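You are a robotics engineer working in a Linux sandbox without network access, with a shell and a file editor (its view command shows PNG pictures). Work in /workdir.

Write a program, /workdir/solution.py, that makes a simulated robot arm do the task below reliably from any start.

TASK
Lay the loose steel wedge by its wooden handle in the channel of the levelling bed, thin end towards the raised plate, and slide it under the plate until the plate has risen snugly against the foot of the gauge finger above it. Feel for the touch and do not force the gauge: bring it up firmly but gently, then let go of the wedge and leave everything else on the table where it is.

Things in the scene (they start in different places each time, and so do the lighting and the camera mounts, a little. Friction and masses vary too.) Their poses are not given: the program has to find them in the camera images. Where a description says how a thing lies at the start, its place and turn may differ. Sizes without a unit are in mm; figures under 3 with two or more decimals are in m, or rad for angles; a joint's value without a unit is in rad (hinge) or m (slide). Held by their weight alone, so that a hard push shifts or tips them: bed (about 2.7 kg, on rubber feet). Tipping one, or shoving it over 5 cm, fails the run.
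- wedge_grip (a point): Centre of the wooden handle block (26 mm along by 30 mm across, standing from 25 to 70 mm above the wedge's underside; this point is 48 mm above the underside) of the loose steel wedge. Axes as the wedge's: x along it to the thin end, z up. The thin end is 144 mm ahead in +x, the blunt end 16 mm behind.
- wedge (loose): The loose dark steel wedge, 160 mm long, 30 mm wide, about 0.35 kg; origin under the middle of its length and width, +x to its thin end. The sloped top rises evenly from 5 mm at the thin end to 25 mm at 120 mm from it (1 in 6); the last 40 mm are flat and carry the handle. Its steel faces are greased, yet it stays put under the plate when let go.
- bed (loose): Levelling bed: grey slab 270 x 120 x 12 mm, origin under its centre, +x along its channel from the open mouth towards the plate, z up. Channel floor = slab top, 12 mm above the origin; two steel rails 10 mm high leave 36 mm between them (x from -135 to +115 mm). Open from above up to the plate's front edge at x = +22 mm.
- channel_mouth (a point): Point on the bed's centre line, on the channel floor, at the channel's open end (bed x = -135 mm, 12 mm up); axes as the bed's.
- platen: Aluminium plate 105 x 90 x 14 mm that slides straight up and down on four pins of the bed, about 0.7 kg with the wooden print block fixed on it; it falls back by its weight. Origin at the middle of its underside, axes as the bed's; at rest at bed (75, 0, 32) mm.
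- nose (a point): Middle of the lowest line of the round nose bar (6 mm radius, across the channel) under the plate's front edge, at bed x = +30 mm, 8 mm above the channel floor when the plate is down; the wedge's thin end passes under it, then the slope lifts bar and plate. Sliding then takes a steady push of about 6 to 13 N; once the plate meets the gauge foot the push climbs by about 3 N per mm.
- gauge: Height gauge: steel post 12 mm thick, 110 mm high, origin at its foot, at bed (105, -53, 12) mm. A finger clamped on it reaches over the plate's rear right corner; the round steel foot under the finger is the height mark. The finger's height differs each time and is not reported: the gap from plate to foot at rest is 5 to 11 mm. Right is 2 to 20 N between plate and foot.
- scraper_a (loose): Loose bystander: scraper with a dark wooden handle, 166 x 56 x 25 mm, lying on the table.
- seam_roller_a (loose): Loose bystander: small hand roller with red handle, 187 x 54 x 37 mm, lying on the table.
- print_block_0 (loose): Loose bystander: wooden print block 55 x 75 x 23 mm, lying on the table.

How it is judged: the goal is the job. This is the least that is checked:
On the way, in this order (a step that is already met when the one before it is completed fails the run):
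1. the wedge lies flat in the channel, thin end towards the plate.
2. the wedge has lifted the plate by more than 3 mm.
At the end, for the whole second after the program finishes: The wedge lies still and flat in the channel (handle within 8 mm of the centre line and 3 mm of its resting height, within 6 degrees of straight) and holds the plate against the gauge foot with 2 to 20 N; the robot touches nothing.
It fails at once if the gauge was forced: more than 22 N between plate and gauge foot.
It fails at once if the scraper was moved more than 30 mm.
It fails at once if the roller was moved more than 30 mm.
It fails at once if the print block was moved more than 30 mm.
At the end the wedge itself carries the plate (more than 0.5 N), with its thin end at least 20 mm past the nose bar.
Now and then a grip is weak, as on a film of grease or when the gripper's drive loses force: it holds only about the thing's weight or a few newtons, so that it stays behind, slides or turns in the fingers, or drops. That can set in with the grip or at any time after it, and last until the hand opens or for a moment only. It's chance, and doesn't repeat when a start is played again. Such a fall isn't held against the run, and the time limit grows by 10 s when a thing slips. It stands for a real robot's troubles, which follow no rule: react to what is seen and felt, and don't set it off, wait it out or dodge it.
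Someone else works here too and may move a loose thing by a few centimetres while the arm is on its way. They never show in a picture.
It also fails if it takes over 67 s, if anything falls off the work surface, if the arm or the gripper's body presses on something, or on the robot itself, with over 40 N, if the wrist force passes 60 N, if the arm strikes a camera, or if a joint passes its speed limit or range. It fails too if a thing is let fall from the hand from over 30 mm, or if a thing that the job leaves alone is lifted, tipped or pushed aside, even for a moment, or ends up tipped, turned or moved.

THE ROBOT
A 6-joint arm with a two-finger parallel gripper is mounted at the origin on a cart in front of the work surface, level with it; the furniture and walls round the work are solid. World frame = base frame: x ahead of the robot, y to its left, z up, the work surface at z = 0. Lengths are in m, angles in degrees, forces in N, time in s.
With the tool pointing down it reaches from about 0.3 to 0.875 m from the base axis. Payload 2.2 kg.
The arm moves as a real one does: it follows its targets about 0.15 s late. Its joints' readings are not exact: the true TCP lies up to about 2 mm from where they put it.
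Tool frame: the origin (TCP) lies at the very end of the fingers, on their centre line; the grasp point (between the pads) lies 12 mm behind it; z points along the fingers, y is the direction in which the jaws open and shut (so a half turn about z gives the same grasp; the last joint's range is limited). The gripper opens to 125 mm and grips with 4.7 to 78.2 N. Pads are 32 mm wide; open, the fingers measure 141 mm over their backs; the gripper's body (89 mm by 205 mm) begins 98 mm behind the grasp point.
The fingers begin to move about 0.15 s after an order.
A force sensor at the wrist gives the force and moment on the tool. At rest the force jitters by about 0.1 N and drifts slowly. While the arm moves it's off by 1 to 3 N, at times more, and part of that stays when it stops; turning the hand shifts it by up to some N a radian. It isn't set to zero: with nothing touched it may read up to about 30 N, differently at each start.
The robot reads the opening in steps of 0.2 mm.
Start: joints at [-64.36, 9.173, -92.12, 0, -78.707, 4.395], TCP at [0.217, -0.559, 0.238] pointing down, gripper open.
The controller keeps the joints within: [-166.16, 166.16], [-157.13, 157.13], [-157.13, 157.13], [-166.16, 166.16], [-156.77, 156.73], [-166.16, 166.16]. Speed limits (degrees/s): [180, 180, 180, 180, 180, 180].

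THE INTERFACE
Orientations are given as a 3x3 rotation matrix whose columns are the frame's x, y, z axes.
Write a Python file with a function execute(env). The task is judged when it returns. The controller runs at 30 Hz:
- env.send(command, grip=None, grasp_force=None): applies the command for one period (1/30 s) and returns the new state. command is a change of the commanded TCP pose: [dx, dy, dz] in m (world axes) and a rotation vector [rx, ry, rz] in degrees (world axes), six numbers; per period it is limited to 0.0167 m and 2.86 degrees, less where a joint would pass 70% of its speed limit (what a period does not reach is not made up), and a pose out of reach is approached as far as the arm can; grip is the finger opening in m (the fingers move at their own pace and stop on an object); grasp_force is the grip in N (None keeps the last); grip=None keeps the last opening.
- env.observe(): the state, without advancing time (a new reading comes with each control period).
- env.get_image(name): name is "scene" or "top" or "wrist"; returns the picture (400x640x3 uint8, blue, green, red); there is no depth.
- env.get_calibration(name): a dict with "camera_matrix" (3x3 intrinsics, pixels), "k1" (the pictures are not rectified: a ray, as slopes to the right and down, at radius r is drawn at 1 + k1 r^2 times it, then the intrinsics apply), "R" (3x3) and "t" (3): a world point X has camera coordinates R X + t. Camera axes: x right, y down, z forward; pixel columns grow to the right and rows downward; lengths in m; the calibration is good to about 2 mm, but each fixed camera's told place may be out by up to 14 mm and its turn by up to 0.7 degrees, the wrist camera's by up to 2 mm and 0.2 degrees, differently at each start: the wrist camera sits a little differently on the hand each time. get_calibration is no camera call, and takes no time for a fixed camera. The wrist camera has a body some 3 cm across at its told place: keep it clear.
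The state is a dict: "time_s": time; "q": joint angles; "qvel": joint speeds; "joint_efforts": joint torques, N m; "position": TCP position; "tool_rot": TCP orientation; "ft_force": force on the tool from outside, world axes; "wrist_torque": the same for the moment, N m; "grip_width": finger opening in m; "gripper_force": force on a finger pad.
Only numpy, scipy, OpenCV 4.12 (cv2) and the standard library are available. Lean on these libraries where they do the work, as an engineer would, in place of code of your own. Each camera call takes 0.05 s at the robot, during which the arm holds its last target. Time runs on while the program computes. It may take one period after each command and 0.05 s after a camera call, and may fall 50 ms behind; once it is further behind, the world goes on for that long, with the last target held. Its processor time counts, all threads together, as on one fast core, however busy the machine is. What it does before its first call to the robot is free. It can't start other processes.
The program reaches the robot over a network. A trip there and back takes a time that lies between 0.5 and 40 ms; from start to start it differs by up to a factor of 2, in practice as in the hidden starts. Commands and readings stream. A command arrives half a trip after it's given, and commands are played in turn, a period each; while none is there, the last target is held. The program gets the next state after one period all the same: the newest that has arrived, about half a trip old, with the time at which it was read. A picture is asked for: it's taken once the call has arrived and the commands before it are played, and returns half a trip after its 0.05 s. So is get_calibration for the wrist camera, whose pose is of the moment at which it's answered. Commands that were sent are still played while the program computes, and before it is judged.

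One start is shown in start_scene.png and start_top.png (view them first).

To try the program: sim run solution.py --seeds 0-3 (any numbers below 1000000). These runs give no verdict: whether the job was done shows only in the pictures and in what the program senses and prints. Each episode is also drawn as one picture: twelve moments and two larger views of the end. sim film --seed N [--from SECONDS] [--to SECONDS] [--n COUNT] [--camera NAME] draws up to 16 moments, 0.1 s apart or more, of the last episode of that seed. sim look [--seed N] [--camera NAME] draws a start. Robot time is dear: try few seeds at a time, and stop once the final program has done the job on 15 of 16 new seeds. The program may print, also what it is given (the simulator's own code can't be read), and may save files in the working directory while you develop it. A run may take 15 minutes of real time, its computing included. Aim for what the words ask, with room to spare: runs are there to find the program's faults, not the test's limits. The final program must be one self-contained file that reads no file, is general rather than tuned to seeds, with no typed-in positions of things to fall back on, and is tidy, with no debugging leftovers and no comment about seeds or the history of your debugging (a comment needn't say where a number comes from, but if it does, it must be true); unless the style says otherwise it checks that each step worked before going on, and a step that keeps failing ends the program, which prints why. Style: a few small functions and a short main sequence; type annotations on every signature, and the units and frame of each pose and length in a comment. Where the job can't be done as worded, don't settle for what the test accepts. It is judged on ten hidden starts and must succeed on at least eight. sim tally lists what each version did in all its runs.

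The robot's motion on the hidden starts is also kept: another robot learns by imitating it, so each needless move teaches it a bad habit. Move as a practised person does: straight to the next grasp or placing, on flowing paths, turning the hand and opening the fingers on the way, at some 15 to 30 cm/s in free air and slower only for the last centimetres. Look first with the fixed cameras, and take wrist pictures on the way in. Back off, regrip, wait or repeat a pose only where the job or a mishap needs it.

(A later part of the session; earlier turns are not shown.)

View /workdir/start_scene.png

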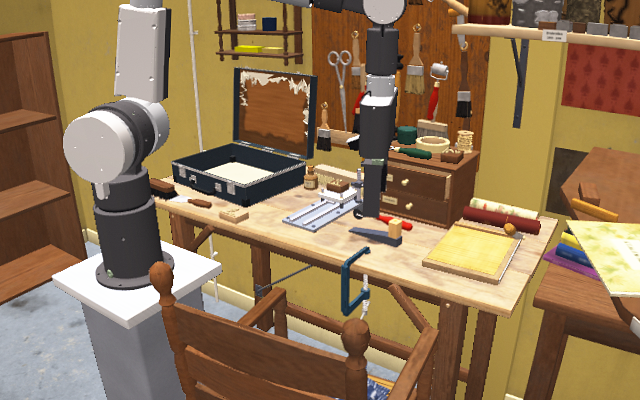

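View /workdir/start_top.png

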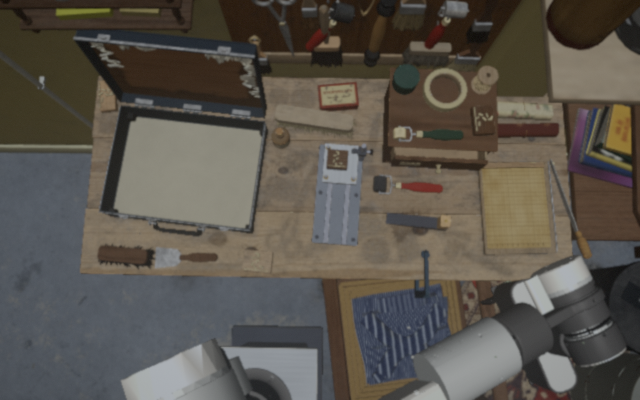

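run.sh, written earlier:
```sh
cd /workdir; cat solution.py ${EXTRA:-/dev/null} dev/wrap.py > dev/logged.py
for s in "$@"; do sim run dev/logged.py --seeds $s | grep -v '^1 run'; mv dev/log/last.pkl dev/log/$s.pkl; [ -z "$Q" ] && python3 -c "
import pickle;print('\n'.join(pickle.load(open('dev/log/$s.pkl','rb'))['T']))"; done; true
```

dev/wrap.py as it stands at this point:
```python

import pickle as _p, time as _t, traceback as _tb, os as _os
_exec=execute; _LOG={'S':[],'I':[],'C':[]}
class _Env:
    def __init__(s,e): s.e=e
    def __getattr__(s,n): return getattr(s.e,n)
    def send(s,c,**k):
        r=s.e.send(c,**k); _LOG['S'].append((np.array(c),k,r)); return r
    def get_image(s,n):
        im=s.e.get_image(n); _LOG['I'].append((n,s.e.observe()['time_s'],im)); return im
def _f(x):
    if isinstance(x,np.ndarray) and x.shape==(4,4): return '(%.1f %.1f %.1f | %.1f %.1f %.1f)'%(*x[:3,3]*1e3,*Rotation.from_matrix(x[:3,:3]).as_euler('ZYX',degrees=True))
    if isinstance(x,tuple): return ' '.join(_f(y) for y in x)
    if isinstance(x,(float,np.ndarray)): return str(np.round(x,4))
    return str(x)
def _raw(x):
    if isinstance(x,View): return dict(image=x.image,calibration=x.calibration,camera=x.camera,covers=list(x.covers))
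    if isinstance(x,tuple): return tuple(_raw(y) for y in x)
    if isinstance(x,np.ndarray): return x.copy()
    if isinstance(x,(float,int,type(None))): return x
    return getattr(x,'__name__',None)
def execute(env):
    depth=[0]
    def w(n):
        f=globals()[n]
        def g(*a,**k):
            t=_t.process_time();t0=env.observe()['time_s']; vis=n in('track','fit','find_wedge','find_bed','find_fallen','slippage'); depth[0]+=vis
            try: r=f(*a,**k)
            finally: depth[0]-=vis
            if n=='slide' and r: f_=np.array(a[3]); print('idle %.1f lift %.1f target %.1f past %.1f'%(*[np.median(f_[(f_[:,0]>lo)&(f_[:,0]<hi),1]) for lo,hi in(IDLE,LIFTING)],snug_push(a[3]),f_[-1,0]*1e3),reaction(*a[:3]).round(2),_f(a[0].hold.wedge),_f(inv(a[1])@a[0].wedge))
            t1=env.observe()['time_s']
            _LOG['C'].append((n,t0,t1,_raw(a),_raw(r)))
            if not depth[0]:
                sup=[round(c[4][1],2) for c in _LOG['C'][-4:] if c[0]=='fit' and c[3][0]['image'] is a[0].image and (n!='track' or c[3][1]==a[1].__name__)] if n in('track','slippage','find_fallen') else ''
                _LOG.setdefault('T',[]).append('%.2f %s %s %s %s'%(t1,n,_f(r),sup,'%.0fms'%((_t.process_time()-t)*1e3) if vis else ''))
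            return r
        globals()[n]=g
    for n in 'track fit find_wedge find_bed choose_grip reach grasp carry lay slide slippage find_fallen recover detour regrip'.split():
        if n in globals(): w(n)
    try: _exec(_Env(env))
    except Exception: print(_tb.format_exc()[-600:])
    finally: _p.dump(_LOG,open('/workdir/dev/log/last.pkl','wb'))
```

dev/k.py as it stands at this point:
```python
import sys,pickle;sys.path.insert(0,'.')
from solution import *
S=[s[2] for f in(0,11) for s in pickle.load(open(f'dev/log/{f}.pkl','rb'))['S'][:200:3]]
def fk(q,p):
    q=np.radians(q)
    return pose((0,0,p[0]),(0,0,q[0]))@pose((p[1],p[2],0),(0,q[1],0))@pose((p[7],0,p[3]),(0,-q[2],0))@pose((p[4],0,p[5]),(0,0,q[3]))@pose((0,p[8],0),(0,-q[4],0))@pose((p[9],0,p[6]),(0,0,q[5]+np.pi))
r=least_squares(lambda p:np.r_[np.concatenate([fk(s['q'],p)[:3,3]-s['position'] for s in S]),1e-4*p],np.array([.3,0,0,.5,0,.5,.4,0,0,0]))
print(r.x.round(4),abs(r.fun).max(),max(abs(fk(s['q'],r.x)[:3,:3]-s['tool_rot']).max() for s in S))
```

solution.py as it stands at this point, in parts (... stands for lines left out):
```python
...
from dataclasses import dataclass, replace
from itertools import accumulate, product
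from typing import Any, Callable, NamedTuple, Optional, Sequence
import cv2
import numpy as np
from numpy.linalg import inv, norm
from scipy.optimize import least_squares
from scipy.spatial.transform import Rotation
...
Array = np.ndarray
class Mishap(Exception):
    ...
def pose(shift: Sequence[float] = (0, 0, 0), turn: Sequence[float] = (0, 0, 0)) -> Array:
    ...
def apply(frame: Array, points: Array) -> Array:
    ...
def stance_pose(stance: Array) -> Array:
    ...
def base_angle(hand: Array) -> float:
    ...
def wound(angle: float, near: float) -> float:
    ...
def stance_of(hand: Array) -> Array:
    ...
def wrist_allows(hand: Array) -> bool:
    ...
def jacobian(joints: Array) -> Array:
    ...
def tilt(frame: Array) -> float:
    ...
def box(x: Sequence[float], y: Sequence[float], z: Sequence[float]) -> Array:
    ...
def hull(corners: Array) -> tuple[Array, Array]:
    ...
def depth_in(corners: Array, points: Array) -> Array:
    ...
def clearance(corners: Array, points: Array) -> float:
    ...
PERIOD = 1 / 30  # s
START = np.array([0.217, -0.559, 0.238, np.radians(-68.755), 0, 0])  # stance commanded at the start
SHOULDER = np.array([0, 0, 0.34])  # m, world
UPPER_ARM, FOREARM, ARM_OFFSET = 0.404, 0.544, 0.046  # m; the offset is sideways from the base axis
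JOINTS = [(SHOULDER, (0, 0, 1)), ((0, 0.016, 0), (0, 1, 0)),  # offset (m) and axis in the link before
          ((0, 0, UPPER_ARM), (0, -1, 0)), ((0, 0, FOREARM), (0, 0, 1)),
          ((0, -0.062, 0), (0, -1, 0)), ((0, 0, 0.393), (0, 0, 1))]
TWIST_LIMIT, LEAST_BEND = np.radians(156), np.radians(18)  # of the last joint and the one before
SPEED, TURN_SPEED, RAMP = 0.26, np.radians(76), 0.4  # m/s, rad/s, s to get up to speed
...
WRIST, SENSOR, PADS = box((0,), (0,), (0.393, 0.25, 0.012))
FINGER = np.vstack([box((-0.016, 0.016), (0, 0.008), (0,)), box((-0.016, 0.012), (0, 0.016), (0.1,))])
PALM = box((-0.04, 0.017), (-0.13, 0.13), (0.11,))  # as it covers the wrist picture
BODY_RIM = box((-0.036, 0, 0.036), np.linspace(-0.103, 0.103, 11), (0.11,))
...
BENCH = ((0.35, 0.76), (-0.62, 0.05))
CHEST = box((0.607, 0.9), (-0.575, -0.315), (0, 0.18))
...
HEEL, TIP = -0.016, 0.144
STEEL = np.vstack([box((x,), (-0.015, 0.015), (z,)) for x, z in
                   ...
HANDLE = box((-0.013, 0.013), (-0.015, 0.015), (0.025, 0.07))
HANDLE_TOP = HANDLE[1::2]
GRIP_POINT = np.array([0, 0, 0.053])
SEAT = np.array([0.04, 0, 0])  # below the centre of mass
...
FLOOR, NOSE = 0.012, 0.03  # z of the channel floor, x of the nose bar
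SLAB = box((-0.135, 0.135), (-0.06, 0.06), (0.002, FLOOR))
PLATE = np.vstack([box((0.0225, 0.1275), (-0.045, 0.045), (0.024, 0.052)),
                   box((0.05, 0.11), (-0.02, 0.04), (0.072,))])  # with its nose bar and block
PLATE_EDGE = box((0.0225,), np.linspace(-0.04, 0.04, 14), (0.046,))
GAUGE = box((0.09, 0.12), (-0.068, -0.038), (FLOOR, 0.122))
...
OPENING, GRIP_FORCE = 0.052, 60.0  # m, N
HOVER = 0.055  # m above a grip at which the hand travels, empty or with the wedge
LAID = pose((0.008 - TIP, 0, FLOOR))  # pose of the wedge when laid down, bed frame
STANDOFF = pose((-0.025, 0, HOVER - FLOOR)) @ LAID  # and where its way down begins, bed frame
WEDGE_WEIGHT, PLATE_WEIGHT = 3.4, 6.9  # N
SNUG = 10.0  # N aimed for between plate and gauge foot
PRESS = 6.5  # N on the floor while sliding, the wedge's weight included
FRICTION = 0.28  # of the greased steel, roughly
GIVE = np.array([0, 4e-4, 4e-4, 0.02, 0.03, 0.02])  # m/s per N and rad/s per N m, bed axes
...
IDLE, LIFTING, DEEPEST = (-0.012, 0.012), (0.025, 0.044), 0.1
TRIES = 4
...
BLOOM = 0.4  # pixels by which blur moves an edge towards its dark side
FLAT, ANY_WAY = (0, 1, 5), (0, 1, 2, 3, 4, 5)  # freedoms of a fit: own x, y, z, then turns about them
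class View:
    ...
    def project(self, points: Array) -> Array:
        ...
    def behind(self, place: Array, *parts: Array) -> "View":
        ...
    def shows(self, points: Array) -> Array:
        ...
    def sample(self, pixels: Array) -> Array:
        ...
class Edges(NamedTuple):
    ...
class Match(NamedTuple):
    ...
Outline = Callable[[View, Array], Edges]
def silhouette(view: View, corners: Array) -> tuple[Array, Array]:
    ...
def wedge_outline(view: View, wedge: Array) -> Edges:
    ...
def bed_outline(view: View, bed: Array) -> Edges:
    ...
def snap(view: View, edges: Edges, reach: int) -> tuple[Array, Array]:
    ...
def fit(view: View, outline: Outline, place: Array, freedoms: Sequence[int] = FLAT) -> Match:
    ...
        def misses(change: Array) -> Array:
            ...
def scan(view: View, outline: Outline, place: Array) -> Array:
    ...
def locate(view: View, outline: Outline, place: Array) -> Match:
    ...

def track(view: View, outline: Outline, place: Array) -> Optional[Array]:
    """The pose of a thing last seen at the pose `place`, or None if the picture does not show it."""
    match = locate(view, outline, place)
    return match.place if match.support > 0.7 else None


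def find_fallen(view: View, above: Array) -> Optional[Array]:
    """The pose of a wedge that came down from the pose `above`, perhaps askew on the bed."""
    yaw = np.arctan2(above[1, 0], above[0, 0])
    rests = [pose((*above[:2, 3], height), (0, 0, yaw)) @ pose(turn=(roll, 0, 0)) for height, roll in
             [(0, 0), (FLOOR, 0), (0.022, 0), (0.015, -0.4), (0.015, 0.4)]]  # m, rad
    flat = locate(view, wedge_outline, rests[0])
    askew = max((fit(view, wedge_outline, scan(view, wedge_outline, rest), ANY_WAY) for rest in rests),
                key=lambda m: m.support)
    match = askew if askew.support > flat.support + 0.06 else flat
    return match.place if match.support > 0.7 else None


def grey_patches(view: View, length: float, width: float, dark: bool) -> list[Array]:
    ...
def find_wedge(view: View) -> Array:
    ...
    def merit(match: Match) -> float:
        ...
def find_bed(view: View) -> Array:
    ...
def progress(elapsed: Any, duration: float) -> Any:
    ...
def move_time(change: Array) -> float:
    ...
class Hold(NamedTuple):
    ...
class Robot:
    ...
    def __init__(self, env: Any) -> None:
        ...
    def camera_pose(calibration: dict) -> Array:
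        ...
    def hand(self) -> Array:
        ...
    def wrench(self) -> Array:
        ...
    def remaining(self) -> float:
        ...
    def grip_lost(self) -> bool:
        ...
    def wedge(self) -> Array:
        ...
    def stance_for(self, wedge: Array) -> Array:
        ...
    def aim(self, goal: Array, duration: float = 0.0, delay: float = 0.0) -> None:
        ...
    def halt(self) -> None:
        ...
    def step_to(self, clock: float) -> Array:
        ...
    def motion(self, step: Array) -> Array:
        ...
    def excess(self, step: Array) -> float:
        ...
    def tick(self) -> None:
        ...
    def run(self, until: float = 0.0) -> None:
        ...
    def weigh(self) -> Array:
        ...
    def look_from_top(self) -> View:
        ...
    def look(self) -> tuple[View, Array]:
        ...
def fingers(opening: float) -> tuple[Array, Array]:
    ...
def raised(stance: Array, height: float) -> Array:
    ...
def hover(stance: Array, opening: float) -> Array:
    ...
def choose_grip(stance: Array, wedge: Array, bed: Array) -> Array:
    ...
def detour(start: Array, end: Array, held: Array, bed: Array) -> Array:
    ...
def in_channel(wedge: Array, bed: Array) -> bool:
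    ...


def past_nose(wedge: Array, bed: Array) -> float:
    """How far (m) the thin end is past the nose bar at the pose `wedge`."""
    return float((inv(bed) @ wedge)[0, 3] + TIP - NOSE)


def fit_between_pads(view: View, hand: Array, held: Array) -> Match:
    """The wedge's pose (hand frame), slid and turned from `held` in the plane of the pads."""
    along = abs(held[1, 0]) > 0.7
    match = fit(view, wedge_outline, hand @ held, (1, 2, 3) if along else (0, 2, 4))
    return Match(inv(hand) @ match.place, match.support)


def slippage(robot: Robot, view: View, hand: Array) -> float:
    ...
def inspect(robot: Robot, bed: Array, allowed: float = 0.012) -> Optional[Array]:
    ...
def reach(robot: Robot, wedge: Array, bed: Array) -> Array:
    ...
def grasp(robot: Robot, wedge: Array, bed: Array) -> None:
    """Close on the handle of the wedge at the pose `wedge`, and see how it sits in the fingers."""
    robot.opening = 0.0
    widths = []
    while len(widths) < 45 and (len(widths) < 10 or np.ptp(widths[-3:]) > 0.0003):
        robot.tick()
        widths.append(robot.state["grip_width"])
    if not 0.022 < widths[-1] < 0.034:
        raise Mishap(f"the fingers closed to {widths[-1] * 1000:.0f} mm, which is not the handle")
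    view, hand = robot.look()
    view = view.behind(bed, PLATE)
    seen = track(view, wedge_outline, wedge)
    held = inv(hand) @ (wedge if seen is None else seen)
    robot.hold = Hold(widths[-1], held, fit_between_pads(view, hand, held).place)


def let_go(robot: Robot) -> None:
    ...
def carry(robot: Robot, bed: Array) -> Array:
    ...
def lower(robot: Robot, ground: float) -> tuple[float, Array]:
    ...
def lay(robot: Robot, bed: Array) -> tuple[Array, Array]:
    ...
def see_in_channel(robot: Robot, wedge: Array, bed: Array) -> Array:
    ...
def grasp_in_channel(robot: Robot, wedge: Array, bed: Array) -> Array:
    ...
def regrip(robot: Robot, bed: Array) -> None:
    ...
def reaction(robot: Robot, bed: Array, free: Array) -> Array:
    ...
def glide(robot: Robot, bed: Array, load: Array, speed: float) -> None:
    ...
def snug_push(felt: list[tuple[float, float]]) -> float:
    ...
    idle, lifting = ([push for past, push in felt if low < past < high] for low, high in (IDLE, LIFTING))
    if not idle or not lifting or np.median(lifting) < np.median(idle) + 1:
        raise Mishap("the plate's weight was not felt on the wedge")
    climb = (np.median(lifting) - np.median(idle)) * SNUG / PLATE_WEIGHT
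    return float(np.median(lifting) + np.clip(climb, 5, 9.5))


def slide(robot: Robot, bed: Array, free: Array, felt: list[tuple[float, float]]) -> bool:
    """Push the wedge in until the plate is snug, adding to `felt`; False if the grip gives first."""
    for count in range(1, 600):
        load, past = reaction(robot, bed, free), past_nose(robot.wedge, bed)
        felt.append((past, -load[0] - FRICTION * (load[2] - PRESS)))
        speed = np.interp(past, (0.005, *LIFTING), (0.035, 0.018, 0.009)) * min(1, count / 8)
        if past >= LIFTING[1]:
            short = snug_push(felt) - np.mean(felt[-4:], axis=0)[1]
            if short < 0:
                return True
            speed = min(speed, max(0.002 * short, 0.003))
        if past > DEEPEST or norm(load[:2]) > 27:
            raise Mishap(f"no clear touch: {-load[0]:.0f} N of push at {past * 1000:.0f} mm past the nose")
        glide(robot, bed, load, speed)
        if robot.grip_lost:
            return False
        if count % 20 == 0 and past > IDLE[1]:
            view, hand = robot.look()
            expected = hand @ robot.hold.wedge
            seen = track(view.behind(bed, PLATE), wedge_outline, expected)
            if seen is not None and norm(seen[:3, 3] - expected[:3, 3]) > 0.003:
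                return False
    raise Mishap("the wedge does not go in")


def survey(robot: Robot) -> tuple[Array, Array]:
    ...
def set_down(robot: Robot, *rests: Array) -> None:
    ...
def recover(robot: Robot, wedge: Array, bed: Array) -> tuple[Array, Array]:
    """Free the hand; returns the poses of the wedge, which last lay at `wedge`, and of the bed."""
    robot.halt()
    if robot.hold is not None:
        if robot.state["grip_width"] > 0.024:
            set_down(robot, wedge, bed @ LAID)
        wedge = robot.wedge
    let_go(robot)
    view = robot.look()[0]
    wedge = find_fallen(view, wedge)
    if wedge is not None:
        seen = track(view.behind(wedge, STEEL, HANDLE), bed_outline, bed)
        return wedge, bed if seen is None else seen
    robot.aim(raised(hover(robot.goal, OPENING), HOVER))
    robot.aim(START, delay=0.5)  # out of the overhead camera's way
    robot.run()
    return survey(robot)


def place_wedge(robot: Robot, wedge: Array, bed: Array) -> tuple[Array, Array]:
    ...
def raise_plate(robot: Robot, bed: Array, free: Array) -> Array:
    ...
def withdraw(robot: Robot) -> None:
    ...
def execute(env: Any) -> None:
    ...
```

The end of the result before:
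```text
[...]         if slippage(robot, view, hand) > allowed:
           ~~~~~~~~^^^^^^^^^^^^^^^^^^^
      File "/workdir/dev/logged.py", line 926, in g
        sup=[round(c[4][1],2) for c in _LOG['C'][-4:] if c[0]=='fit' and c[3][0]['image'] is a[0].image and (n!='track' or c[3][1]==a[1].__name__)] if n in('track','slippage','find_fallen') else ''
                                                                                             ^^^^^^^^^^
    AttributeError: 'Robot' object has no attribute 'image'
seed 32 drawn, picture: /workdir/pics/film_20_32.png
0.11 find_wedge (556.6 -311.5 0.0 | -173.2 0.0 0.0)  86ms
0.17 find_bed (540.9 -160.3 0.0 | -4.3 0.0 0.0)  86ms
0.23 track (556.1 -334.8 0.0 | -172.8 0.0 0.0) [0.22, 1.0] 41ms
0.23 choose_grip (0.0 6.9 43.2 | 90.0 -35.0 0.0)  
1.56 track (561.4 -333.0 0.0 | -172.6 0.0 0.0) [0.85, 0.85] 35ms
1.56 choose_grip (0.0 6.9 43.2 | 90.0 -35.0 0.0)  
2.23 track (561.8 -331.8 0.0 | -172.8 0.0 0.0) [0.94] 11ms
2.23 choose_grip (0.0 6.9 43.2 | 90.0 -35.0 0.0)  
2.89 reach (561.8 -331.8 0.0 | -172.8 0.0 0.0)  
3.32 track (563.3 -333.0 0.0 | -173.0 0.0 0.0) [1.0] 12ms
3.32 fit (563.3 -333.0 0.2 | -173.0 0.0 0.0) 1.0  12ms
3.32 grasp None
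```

```bash
cd /workdir; sed -i "s/is a\[0\].image/is a[n=='slippage'].image/; s/ find_bed choose_grip reach/ find_bed reach/" dev/wrap.py; bash dev/run.sh 11 | tee /tmp/o; grep -q Done /tmp/o && bash dev/run.sh 28 32 && python3 dev/plot.py 11:s 28:s 32:s
```

```text
seed 11: ran (20.54 s, 0.16 s of it while the program computed)
  peaks (forces smoothed over 0.04 s; joint_speed as a share of its limit): {'wrist_N': 14.12, 'joint_speed': 0.6}
  printed:
    idle 1.6 lift 5.9 target 12.0 past 86.6 [-12.65  -2.66   8.51   0.19  -0.11   0.07] (-30.5 -0.4 -31.9 | -90.1 -0.1 -35.0) (-27.4 0.9 10.1 | 0.9 -0.0 0.7)
    Done: the plate is snug, with the thin end 87 mm past the nose bar.
seed 11 drawn, picture: /workdir/pics/film_21_11.png
0.11 find_wedge (556.1 -401.7 0.0 | -138.6 0.0 0.0)  86ms
0.17 find_bed (511.2 -184.4 0.0 | -11.6 0.0 0.0)  81ms
0.22 track (568.0 -400.6 0.0 | -138.3 0.0 0.0) [0.94] 15ms
1.44 track (571.9 -399.9 0.0 | -138.4 0.0 0.0) [0.99] 13ms
2.09 track (572.8 -399.1 0.0 | -138.3 0.0 0.0) [0.84, 0.84] 37ms
2.76 reach (572.8 -399.1 0.0 | -138.3 0.0 0.0)  
3.18 track (572.7 -398.7 0.0 | -138.4 0.0 0.0) [0.98] 13ms
3.18 fit (572.7 -398.8 -0.2 | -138.4 0.0 0.0) 0.9831  11ms
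3.18 grasp None  
3.67 slippage 0.0003 [0.98] 12ms
3.67 track None [0.0, 0.0] 13ms
3.67 detour [-0.0392  0.0081 -0.      0.      0.      0.    ]  
4.36 slippage 0.0001 [0.98] 11ms
4.36 track None [0.0, 0.0] 14ms
5.47 slippage 0.0005 [0.9] 12ms
5.47 track (521.4 -183.8 0.0 | -10.2 0.0 0.0) [1.0] 13ms
6.23 slippage 0.0002 [0.97] 12ms
6.23 track (526.0 -184.8 0.0 | -11.2 0.0 0.0) [0.94] 12ms
6.23 carry (526.0 -184.8 0.0 | -11.2 0.0 0.0)  
6.95 slippage 0.0001 [0.98] 11ms
6.95 track (526.9 -188.4 0.0 | -11.9 0.0 0.0) [1.0] 11ms
8.05 lay (526.9 -188.4 0.0 | -11.9 0.0 0.0) [-4.7813  4.2804 -8.0153 -1.398   0.4311  0.0237]  
9.44 track (432.5 -168.5 10.6 | -9.2 0.1 0.2) [0.79, 0.77] 38ms
10.16 track (444.3 -169.8 10.5 | -12.3 0.2 0.4) [0.78, 0.78] 35ms
10.88 track (454.4 -171.7 10.5 | -12.2 0.0 0.4) [0.81, 0.81] 36ms
11.60 track (461.3 -173.3 10.4 | -12.3 -0.0 0.5) [0.74, 0.77] 34ms
12.32 track (467.3 -174.5 10.4 | -12.2 -0.0 0.5) [0.82, 0.84] 33ms
13.04 track (472.8 -175.8 10.4 | -11.7 -0.0 0.5) [0.84, 0.89] 35ms
13.77 track (478.5 -176.9 10.5 | -11.8 -0.0 0.5) [0.91] 12ms
14.48 track (484.4 -178.0 10.5 | -11.9 -0.0 0.5) [0.88, 0.84] 32ms
15.21 track (490.4 -179.4 10.4 | -12.0 -0.0 0.5) [0.9] 13ms
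15.93 track (495.8 -180.5 10.5 | -11.8 -0.0 0.5) [0.93] 12ms
16.65 track (500.1 -181.4 10.4 | -11.4 0.1 0.6) [0.85, 0.81] 38ms
17.37 track (501.1 -181.3 10.2 | -11.3 0.1 0.7) [0.81, 0.81] 31ms
17.83 slide True  
19.19 track (500.7 -181.9 12.0 | -13.2 0.0 0.0) [0.96] 11ms
seed 28: ran (20.57 s, 0.17 s of it while the program computed)
  peaks (forces smoothed over 0.04 s; joint_speed as a share of its limit): {'wrist_N': 13.5, 'joint_speed': 0.34}
  printed:
    idle 0.6 lift 4.8 target 10.8 past 78.3 [-11.36  -0.38   7.1    0.02  -0.25  -0.  ] (13.4 0.7 -40.6 | -89.8 -0.1 15.0) (-35.7 -0.2 12.5 | -0.5 -0.2 -0.3)
    Done: the plate is snug, with the thin end 78 mm past the nose bar.
seed 28 drawn, picture: /workdir/pics/film_22_28.png
0.11 find_wedge (495.2 -326.0 0.0 | 149.6 0.0 0.0)  85ms
0.17 find_bed (536.3 -137.5 0.0 | 3.4 0.0 0.0)  85ms
0.23 track (495.5 -344.2 0.0 | 149.2 0.0 0.0) [0.98] 15ms
1.39 track (498.1 -342.4 0.0 | 148.8 0.0 0.0) [0.98] 12ms
2.05 track (496.7 -342.2 0.0 | 149.3 0.0 0.0) [0.99] 12ms
2.72 reach (496.7 -342.2 0.0 | 149.3 0.0 0.0)  
3.15 track (498.4 -342.4 0.0 | 149.5 0.0 0.0) [1.0] 11ms
3.15 fit (498.5 -342.1 -0.6 | 149.5 0.0 -0.2) 1.0  11ms
3.15 grasp None  
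3.64 slippage 0.0001 [1.0] 12ms
3.64 track (538.5 -144.0 0.0 | 2.8 0.0 0.0) [0.95] 11ms
3.64 detour [-0. -0. -0.  0.  0.  0.]  
4.57 slippage 0.0003 [0.83] 11ms
4.57 track (538.9 -155.1 0.0 | 3.4 0.0 0.0) [0.0, 0.91] 22ms
5.33 slippage 0.0002 [0.92] 10ms
5.33 track (538.2 -153.5 0.0 | 3.6 0.0 0.0) [0.96] 13ms
6.09 slippage 0.0001 [1.0] 11ms
6.09 track (539.4 -155.5 0.0 | 2.7 0.0 0.0) [0.91] 15ms
6.85 slippage 0.0 [1.0] 10ms
6.85 track (539.6 -156.0 0.0 | 2.6 0.0 0.0) [0.97] 10ms
6.85 carry (539.6 -156.0 0.0 | 2.6 0.0 0.0)  
7.58 slippage 0.0002 [1.0] 12ms
7.58 track (539.6 -156.0 0.0 | 2.6 0.0 0.0) [0.94] 11ms
8.38 lay (539.6 -156.0 0.0 | 2.6 0.0 0.0) [-8.9203  6.4273  6.3324  0.8959 -0.0943  0.292 ]  
9.78 track (440.9 -161.2 12.4 | 2.6 -0.2 -0.1) [0.96] 13ms
10.51 track (453.7 -160.4 12.4 | 2.5 -0.1 -0.2) [0.98] 12ms
11.23 track (462.9 -159.9 12.4 | 2.5 -0.2 -0.2) [0.98] 11ms
11.96 track (470.9 -159.3 12.5 | 2.3 -0.2 -0.2) [0.98] 11ms
12.69 track (477.0 -159.0 12.5 | 2.3 -0.2 -0.3) [0.98] 11ms
13.42 track (483.0 -158.8 12.5 | 2.2 -0.2 -0.3) [0.98] 11ms
14.14 track (489.1 -158.8 12.5 | 2.4 -0.2 -0.3) [1.0] 13ms
14.88 track (495.2 -158.7 12.5 | 2.6 -0.2 -0.3) [0.98] 12ms
15.60 track (501.2 -158.5 12.5 | 3.0 -0.2 -0.3) [0.97] 13ms
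16.33 track (503.2 -158.4 12.5 | 2.9 -0.1 -0.3) [0.97] 11ms
17.06 track (503.5 -158.3 12.5 | 2.6 -0.2 -0.3) [0.97] 11ms
17.78 track (504.0 -158.3 12.5 | 2.8 -0.2 -0.3) [1.0] 12ms
17.85 slide True  
19.22 track (503.8 -158.1 12.0 | 2.2 0.0 0.0) [1.0] 11ms
seed 32: ran (22.57 s, 0.17 s of it while the program computed)
  peaks (forces smoothed over 0.04 s; joint_speed as a share of its limit): {'wrist_N': 15.68, 'joint_speed': 0.64}
  printed:
    Mishap: the grip gave while sliding.
    idle 1.7 lift 6.9 target 14.4 past 74.9 [-14.88  -1.56   7.27  -0.04  -0.16   0.04] (-30.8 -0.8 -31.7 | -90.2 -0.0 -35.1) (-39.1 1.8 12.0 | 0.9 -0.0 0.1)
    Done: the plate is snug, with the thin end 73 mm past the nose bar.
seed 32 drawn, picture: /workdir/pics/film_23_32.png
0.11 find_wedge (556.6 -311.5 0.0 | -173.2 0.0 0.0)  90ms
0.17 find_bed (540.9 -160.3 0.0 | -4.3 0.0 0.0)  85ms
0.23 track (556.0 -334.7 0.0 | -172.8 0.0 0.0) [0.31, 1.0] 37ms
1.57 track (560.9 -333.1 0.0 | -172.6 0.0 0.0) [0.85, 0.82] 36ms
2.23 track (561.8 -332.0 0.0 | -172.9 0.0 0.0) [0.96] 14ms
2.90 reach (561.8 -332.0 0.0 | -172.9 0.0 0.0)  
3.33 track (563.3 -333.1 0.0 | -173.1 0.0 0.0) [1.0] 13ms
3.33 fit (563.3 -333.1 0.1 | -173.1 0.0 -0.0) 1.0  14ms
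3.33 grasp None  
3.82 slippage 0.0001 [1.0] 11ms
3.82 track None [0.0, 0.0] 13ms
3.82 detour [-0.  0. -0.  0.  0.  0.]  
5.15 slippage 0.0001 [1.0] 10ms
5.15 track (537.2 -183.3 0.0 | -4.0 0.0 0.0) [0.46, 1.0] 34ms
6.31 slippage 0.0001 [1.0] 12ms
6.31 track (535.0 -185.0 0.0 | -3.8 0.0 0.0) [1.0] 12ms
7.07 slippage 0.0003 [1.0] 11ms
7.07 track (536.5 -186.6 0.0 | -4.1 0.0 0.0) [0.92] 12ms
7.07 carry (536.5 -186.6 0.0 | -4.1 0.0 0.0)  
7.80 slippage 0.0003 [1.0] 11ms
7.80 track (538.4 -189.2 0.0 | -4.5 0.0 0.0) [1.0] 11ms
8.93 lay (538.4 -189.2 0.0 | -4.5 0.0 0.0) [ 4.5467 -0.3759  2.7803 -1.155   0.2492 -0.0738]  
10.32 track None [0.3, 0.3] 39ms
11.05 track (453.1 -181.6 11.3 | -4.3 -0.1 0.1) [0.41, 0.87] 36ms
11.78 track (468.4 -182.4 11.3 | -4.4 -0.1 0.1) [0.77, 0.77] 39ms
11.78 slide False  
12.44 track (462.3 -181.7 12.0 | -4.6 0.0 0.0) [0.9] 12ms
12.97 track (462.4 -182.0 12.0 | -4.4 0.0 0.0) [0.86, 0.86] 32ms
12.97 fit (462.3 -182.8 16.0 | -4.4 0.0 -0.2) 0.8889  11ms
12.97 grasp None  
12.97 regrip None  
13.69 track (462.6 -182.1 12.0 | -4.1 0.3 0.1) [0.92] 10ms
14.43 track (465.8 -181.4 12.0 | -4.2 0.0 0.2) [1.0] 13ms
15.15 track (472.2 -181.8 12.0 | -4.3 -0.0 0.2) [1.0] 14ms
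15.88 track (477.0 -182.2 12.0 | -4.3 -0.0 0.1) [1.0] 12ms
16.61 track (484.9 -183.1 12.0 | -4.2 -0.0 0.1) [1.0] 11ms
17.34 track (491.3 -183.6 12.0 | -4.5 -0.0 0.0) [1.0] 11ms
18.07 track (496.5 -184.1 12.0 | -4.3 0.0 0.1) [1.0] 10ms
18.79 track (498.2 -184.3 12.0 | -4.1 0.1 0.2) [1.0] 12ms
19.52 track (499.0 -184.3 12.0 | -4.1 -0.0 0.2) [1.0] 10ms
19.86 slide True  
21.22 track (497.6 -184.4 12.0 | -5.6 0.0 0.0) [0.89] 13ms
```

View /workdir/dev/a.png

```bash
cd /workdir; cat > dev/show.py <<'E'
import pickle,sys;sys.path.insert(0,'.')
import solution
from solution import *
I=[]
for a in sys.argv[1:]:
  f,*T=a.split(':');L=pickle.load(open(f'dev/log/{f}.pkl','rb'))
  for t in T:
    n,t,raw=min(L['I'],key=lambda i:abs(i[1]-float(t)));im=cv2.resize(raw,None,fx=2,fy=2,interpolation=cv2.INTER_CUBIC)
    for c in L['C']:
      if c[0] in('track','find_fallen') and c[3][0]['image'] is raw and c[4] is not None:
        v=View(**c[3][0]);o=getattr(solution,c[3][1]) if c[0]=='track' else wedge_outline
        for u in v.project(o(v,c[4]).points): cv2.circle(im,tuple(((u+.5)*2).astype(int)),1,(0,0,255),-1)
    im=im[130:630,160:1120].copy();cv2.putText(im,f'{f} {t}',(5,20),0,.7,(0,255,0),2);I.append(im)
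if len(I)%2:I.append(I[0]*0)
cv2.imwrite('dev/b.png',np.vstack([np.hstack(I[i:i+2]) for i in range(0,len(I),2)]))
E
python3 dev/show.py 32:7.8:10.32:11.78:21.2 11:6.95:16.65
```

View /workdir/dev/b.png

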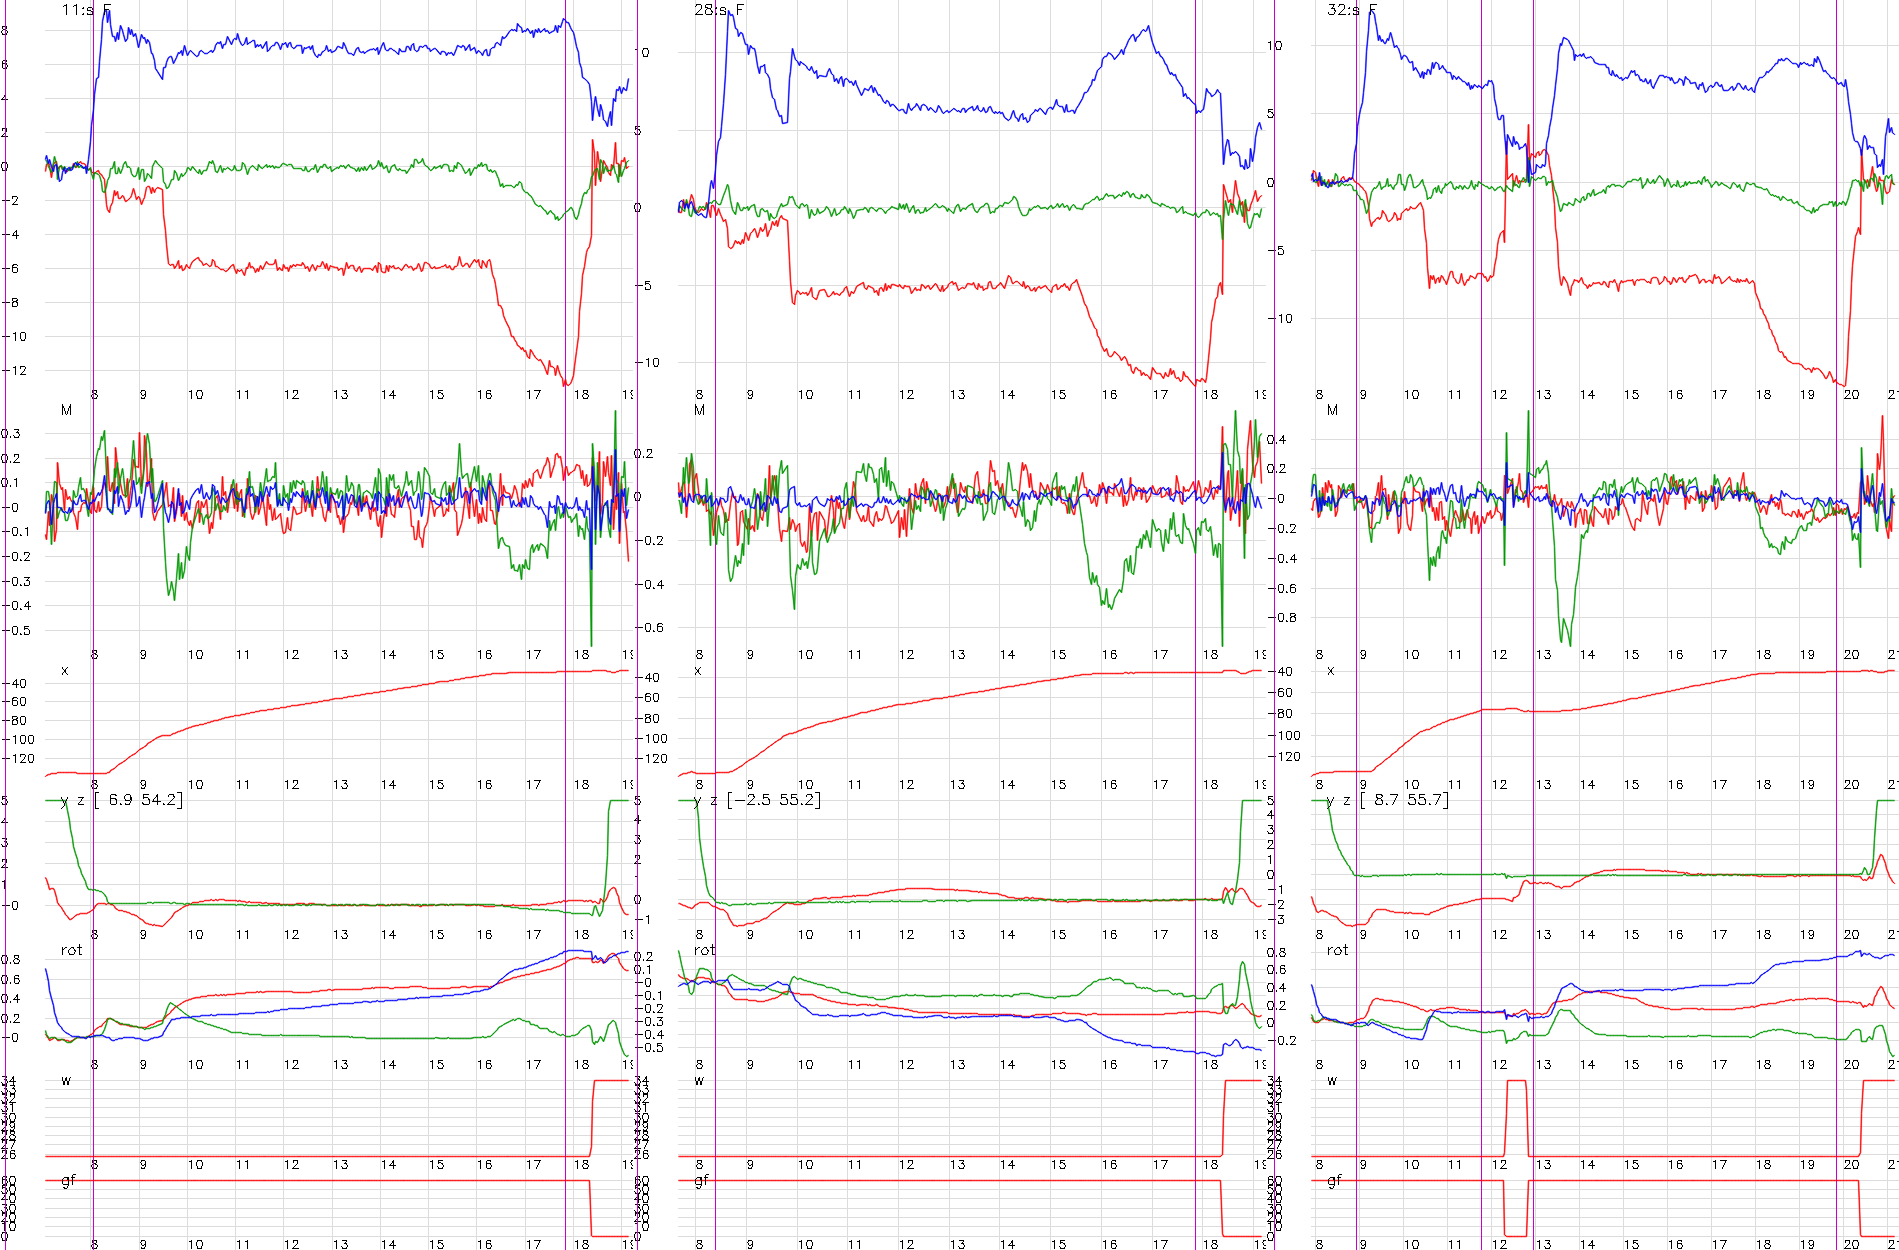

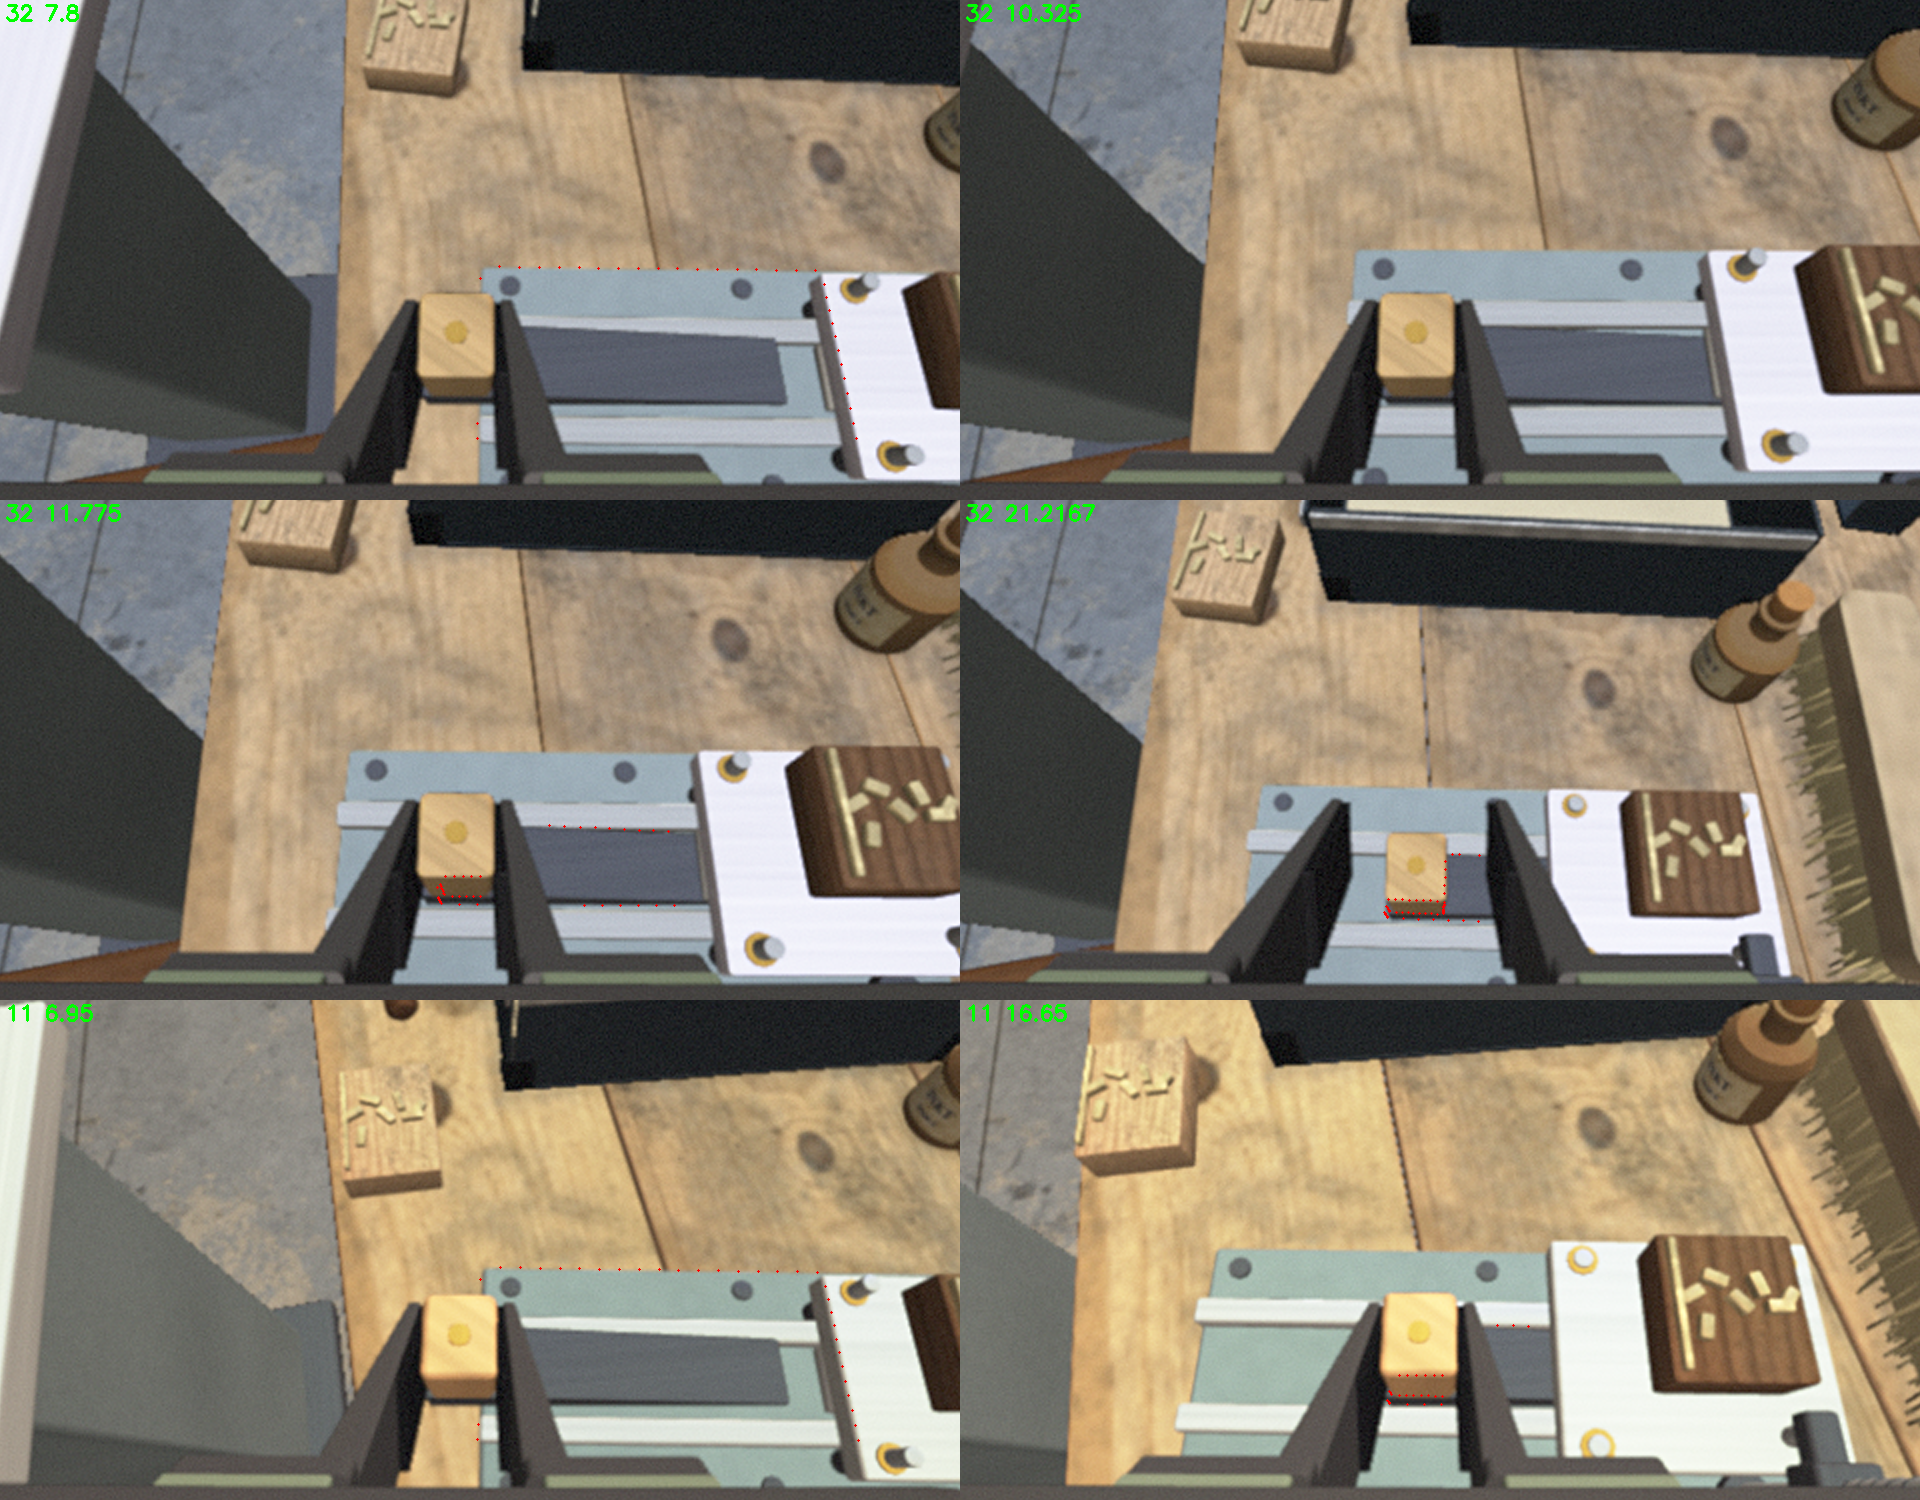

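```bash
cd /workdir; python3 - <<'E'
s=open('solution.py').read()
def rep(a,b):
    global s
    assert s.count(a)==1,(a,s.count(a)); s=s.replace(a,b)
def between(a,b,new):
    global s
    i=s.index(a);j=s.index(b,i) if b else len(s); s=s[:i]+new+s[j:]
rep('''def fit_between_pads''','''def jaws_along(held: Array) -> bool:
    """Whether the jaws open along a wedge that has the pose `held` in the hand frame."""
    return abs(held[1, 0]) > 0.7


def fit_between_pads''')
rep("    along = abs(held[1, 0]) > 0.7\n","");rep("if along else","if jaws_along(held) else")
rep('''    seen = track(view, wedge_outline, wedge)
    held = inv(hand) @ (wedge if seen is None else seen)
''','''    held = inv(hand) @ wedge
    held[1, 3] = 0  # the jaws have centred it
    seen = track(view, wedge_outline, hand @ held)
    if seen is not None and abs((inv(hand) @ seen)[1, 3]) < 0.003:
        held = inv(hand) @ seen
''')
between("        if robot.grip_lost:\n            return False",'    raise Mishap("the wedge does not go in")','''        if robot.grip_lost or (count % 15 == 0 and stays_behind(robot, bed)):
            return False
''')
rep("def slide(",'''def stays_behind(robot: Robot, bed: Array) -> bool:
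    """Whether a wedge that is pushed by the pads' friction alone is seen to lag behind them."""
    if jaws_along(robot.hold.wedge):
        return False
    view, hand = robot.look()
    expected = hand @ robot.hold.wedge
    seen = track(view.behind(bed, PLATE), wedge_outline, expected)
    return seen is not None and past_nose(seen, bed) < past_nose(expected, bed) - 0.003


def slide(''')
rep("(0.035, 0.018, 0.009)","(0.04, 0.02, 0.011)")
open('solution.py','w').write(s)
E
cat > dev/mkdrop.sh <<'E'
cat > /workdir/dev/extra.py <<F

_n=[None]; _carry=carry; _tick=Robot.tick
def carry(robot,bed):
    if _n[0] is None: _n[0]=0
    return _carry(robot,bed)
def _t2(self):
    if _n[0] is not None: _n[0]+=1
    k=(_n[0] or -99)-$1; o=self.opening
    if 0<=k<${2:-6}: self.opening=0.032
    _tick(self); self.opening=o
Robot.tick=_t2
Robot.grip_lost=property(lambda s: s.hold is not None and s.state['grip_width']<s.hold.width-.002)
F
E
for a in "3 1" "7 45" "13 57"; do set -- $a; bash dev/mkdrop.sh $2; EXTRA=dev/extra.py bash dev/run.sh $1; done
```

```text
seed 3: ran (18.16 s, 0.3 s of it while the program computed)
  peaks (forces smoothed over 0.04 s; joint_speed as a share of its limit): {'wrist_N': 17.4, 'joint_speed': 0.27}; upsets: ['wedge was moved 25 mm at 1.0 s']
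  printed:
    Mishap: the wedge slipped in the fingers.
    idle 1.2 lift 6.8 target 14.8 past 51.8 [-15.82  -0.25   9.12  -0.06  -0.19  -0.04] (-0.1 0.8 -41.8 | 90.0 0.0 0.0) (-62.2 1.1 12.4 | -0.1 -0.1 -0.0)
    Done: the plate is snug, with the thin end 50 mm past the nose bar.
seed 3 drawn, picture: /workdir/pics/film_24_3.png
0.12 find_wedge (374.0 -304.6 0.0 | -5.7 0.0 0.0)  89ms
0.18 find_bed (528.8 -157.3 0.0 | 2.3 0.0 0.0)  89ms
0.23 track (373.4 -287.9 0.0 | -7.1 0.0 0.0) [1.0] 14ms
1.23 track None [0.59, 0.0] 28ms
1.88 track (361.5 -267.1 0.0 | -7.1 0.0 0.0) [0.27, 0.92] 39ms
2.25 track (361.5 -266.5 0.0 | -7.1 0.0 0.0) [0.9] 10ms
2.92 reach (361.5 -266.5 0.0 | -7.1 0.0 0.0)  
3.35 track (363.0 -267.4 0.0 | -7.2 0.0 0.0) [0.99] 14ms
3.35 fit (363.0 -267.6 0.9 | -7.2 0.0 0.3) 0.9853  9ms
3.35 grasp None  
3.85 slippage 0.0158 [0.93] 14ms
6.11 find_fallen (361.9 -267.0 0.0 | -7.2 0.0 0.0) [0.96, 0.97, 0.69] 197ms
6.16 track None [0.0, 0.0] 20ms
6.16 recover (361.9 -267.0 0.0 | -7.2 0.0 0.0) (528.8 -157.3 0.0 | 2.3 0.0 0.0)  
6.22 track (362.1 -266.9 0.0 | -7.2 0.0 0.0) [0.93] 11ms
6.88 reach (362.1 -266.9 0.0 | -7.2 0.0 0.0)  
7.31 track (363.5 -267.3 0.0 | -7.2 0.0 0.0) [0.99] 11ms
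7.31 fit (363.5 -267.6 0.9 | -7.2 0.0 -0.0) 0.9853  10ms
7.31 grasp None  
7.81 slippage 0.0003 [0.97] 11ms
7.81 track None [0.0, 0.0] 14ms
7.81 detour [-0. -0. -0.  0.  0.  0.]  
8.44 slippage 0.0002 [0.91] 12ms
8.44 track (529.3 -143.3 0.0 | 3.2 0.0 0.0) [1.0] 16ms
8.44 carry (529.3 -143.3 0.0 | 3.2 0.0 0.0)  
9.17 slippage 0.0002 [0.99] 12ms
9.17 track (529.4 -145.2 0.0 | 2.1 0.0 0.0) [1.0] 14ms
10.00 lay (529.4 -145.2 0.0 | 2.1 0.0 0.0) [ 3.438  -0.5095 -3.5022  0.029   0.1269  0.0294]  
15.47 slide True  
16.86 track (465.8 -146.0 12.0 | 1.5 0.0 0.0) [0.99] 12ms
seed 7: ran (16.95 s, 0.28 s of it while the program computed)
  peaks (forces smoothed over 0.04 s; joint_speed as a share of its limit): {'wrist_N': 27.46, 'joint_speed': 0.29}
  printed:
    Mishap: the hand ran into something.
    idle 4.2 lift 5.9 target 10.9 past 60.7 [-1.203e+01  5.000e-02  1.025e+01  1.000e-02 -2.100e-01 -2.000e-02] (-0.1 0.0 -38.8 | 91.4 6.7 -0.0) (-53.3 0.8 14.4 | 0.6 4.1 0.0)
    Done: the plate is snug, with the thin end 59 mm past the nose bar.
seed 7 drawn, picture: /workdir/pics/film_25_7.png
0.11 find_wedge (367.8 -306.3 0.0 | 7.7 0.0 0.0)  89ms
0.17 find_bed (540.8 -142.3 0.0 | -6.2 0.0 0.0)  85ms
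0.23 track (365.3 -299.0 0.0 | 5.5 0.0 0.0) [1.0] 12ms
1.18 track (366.6 -300.9 0.0 | 6.4 0.0 0.0) [1.0] 10ms
1.84 track (367.5 -301.1 0.0 | 6.4 0.0 0.0) [0.91] 12ms
2.51 reach (367.5 -301.1 0.0 | 6.4 0.0 0.0)  
2.93 track (368.9 -301.0 0.0 | 6.5 0.0 0.0) [1.0] 12ms
2.93 fit (368.9 -300.9 0.2 | 6.5 0.0 0.3) 1.0  12ms
2.93 grasp None  
3.42 slippage 0.0001 [1.0] 11ms
3.42 track None [0.0, 0.0] 13ms
3.42 detour [-0.  0. -0.  0.  0.  0.]  
4.33 slippage 0.0002 [1.0] 11ms
4.33 track (541.6 -138.1 0.0 | -6.8 0.0 0.0) [1.0] 11ms
4.33 carry (541.6 -138.1 0.0 | -6.8 0.0 0.0)  
5.86 find_fallen (389.7 -121.0 10.3 | -6.7 -6.7 0.0) [0.99, 0.81, 0.7] 229ms
5.86 track (541.5 -140.2 0.0 | -6.8 0.0 0.0) [0.98] 10ms
5.86 recover (389.7 -121.0 10.3 | -6.7 -6.7 0.0) (541.5 -140.2 0.0 | -6.8 0.0 0.0)  
5.92 track (378.3 -119.8 9.8 | -7.0 -6.7 0.1) [0.78, 0.81] 34ms
6.24 track (380.5 -119.6 10.1 | -7.9 -6.7 0.2) [0.76, 0.76] 37ms
6.51 track (380.1 -119.7 10.0 | -7.7 -6.7 0.2) [0.74, 0.74] 31ms
7.17 reach (380.1 -119.7 10.0 | -7.7 -6.7 0.2)  
7.70 track (378.2 -119.5 12.0 | -6.3 0.0 0.0) [0.84, 0.84] 38ms
8.12 track None [0.63, 0.63] 39ms
8.12 fit (379.2 -122.1 18.1 | -6.3 0.0 0.1) 0.6892  13ms
8.12 grasp None  
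14.26 slide True  
15.65 track (486.6 -132.4 12.0 | -8.6 0.0 0.0) [0.99] 12ms
seed 13: ran (16.97 s, 0.29 s of it while the program computed)
  peaks (forces smoothed over 0.04 s; joint_speed as a share of its limit): {'wrist_N': 17.11, 'joint_speed': 0.34}; upsets: ['wedge was moved 32 mm at 1.0 s']
  printed:
    Mishap: the wedge slipped in the fingers.
    idle 1.9 lift 7.3 target 15.0 past 61.0 [-15.63   0.03   7.65  -0.05  -0.19  -0.03] (-1.2 -0.5 -42.7 | 89.7 0.3 0.5) (-53.0 2.1 12.2 | -0.7 0.1 0.0)
    Done: the plate is snug, with the thin end 60 mm past the nose bar.
seed 13 drawn, picture: /workdir/pics/film_26_13.png
0.11 find_wedge (387.8 -318.1 0.0 | -25.0 0.0 0.0)  86ms
0.16 find_bed (552.5 -165.5 0.0 | -5.8 0.0 0.0)  81ms
0.22 track (368.5 -327.1 0.0 | -25.7 0.0 0.0) [1.0] 15ms
1.08 track (353.5 -352.4 0.0 | -26.0 0.0 0.0) [0.39, 0.97] 35ms
1.75 track (353.5 -351.0 0.0 | -26.2 0.0 0.0) [0.96] 12ms
2.42 reach (353.5 -351.0 0.0 | -26.2 0.0 0.0)  
2.84 track (353.8 -351.5 0.0 | -26.1 0.0 0.0) [0.94] 13ms
2.84 fit (353.7 -351.7 0.6 | -26.1 0.0 0.1) 0.942  11ms
2.84 grasp None  
3.33 slippage 0.0002 [0.99] 12ms
3.33 track None [0.0, 0.0] 12ms
3.33 detour [-0.  0. -0.  0.  0.  0.]  
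4.37 slippage 0.0001 [0.96] 12ms
4.37 track (534.1 -172.5 0.0 | -5.8 0.0 0.0) [0.64, 1.0] 35ms
4.37 carry (534.1 -172.5 0.0 | -5.8 0.0 0.0)  
5.09 slippage 0.0135 [0.79] 14ms
6.31 find_fallen (399.5 -160.5 13.3 | -6.6 -0.3 -0.5) [0.64, 0.91, 0.52] 232ms
6.31 track (533.6 -175.1 0.0 | -6.0 0.0 0.0) [1.0] 12ms
6.31 recover (399.5 -160.5 13.3 | -6.6 -0.3 -0.5) (533.6 -175.1 0.0 | -6.0 0.0 0.0)  
6.37 track (399.6 -160.5 13.3 | -6.4 -0.3 -0.5) [0.92] 11ms
7.03 reach (399.6 -160.5 13.3 | -6.4 -0.3 -0.5)  
7.56 track (399.9 -159.5 12.0 | -6.7 0.0 0.0) [0.94] 13ms
7.98 track (399.7 -159.5 12.0 | -6.7 0.0 0.0) [0.95] 11ms
7.98 fit (399.6 -159.9 13.2 | -6.7 -0.0 0.0) 0.9242  9ms
7.98 grasp None  
14.28 slide True  
15.68 track (479.8 -167.6 12.0 | -8.1 0.0 0.0) [0.91] 14ms
```

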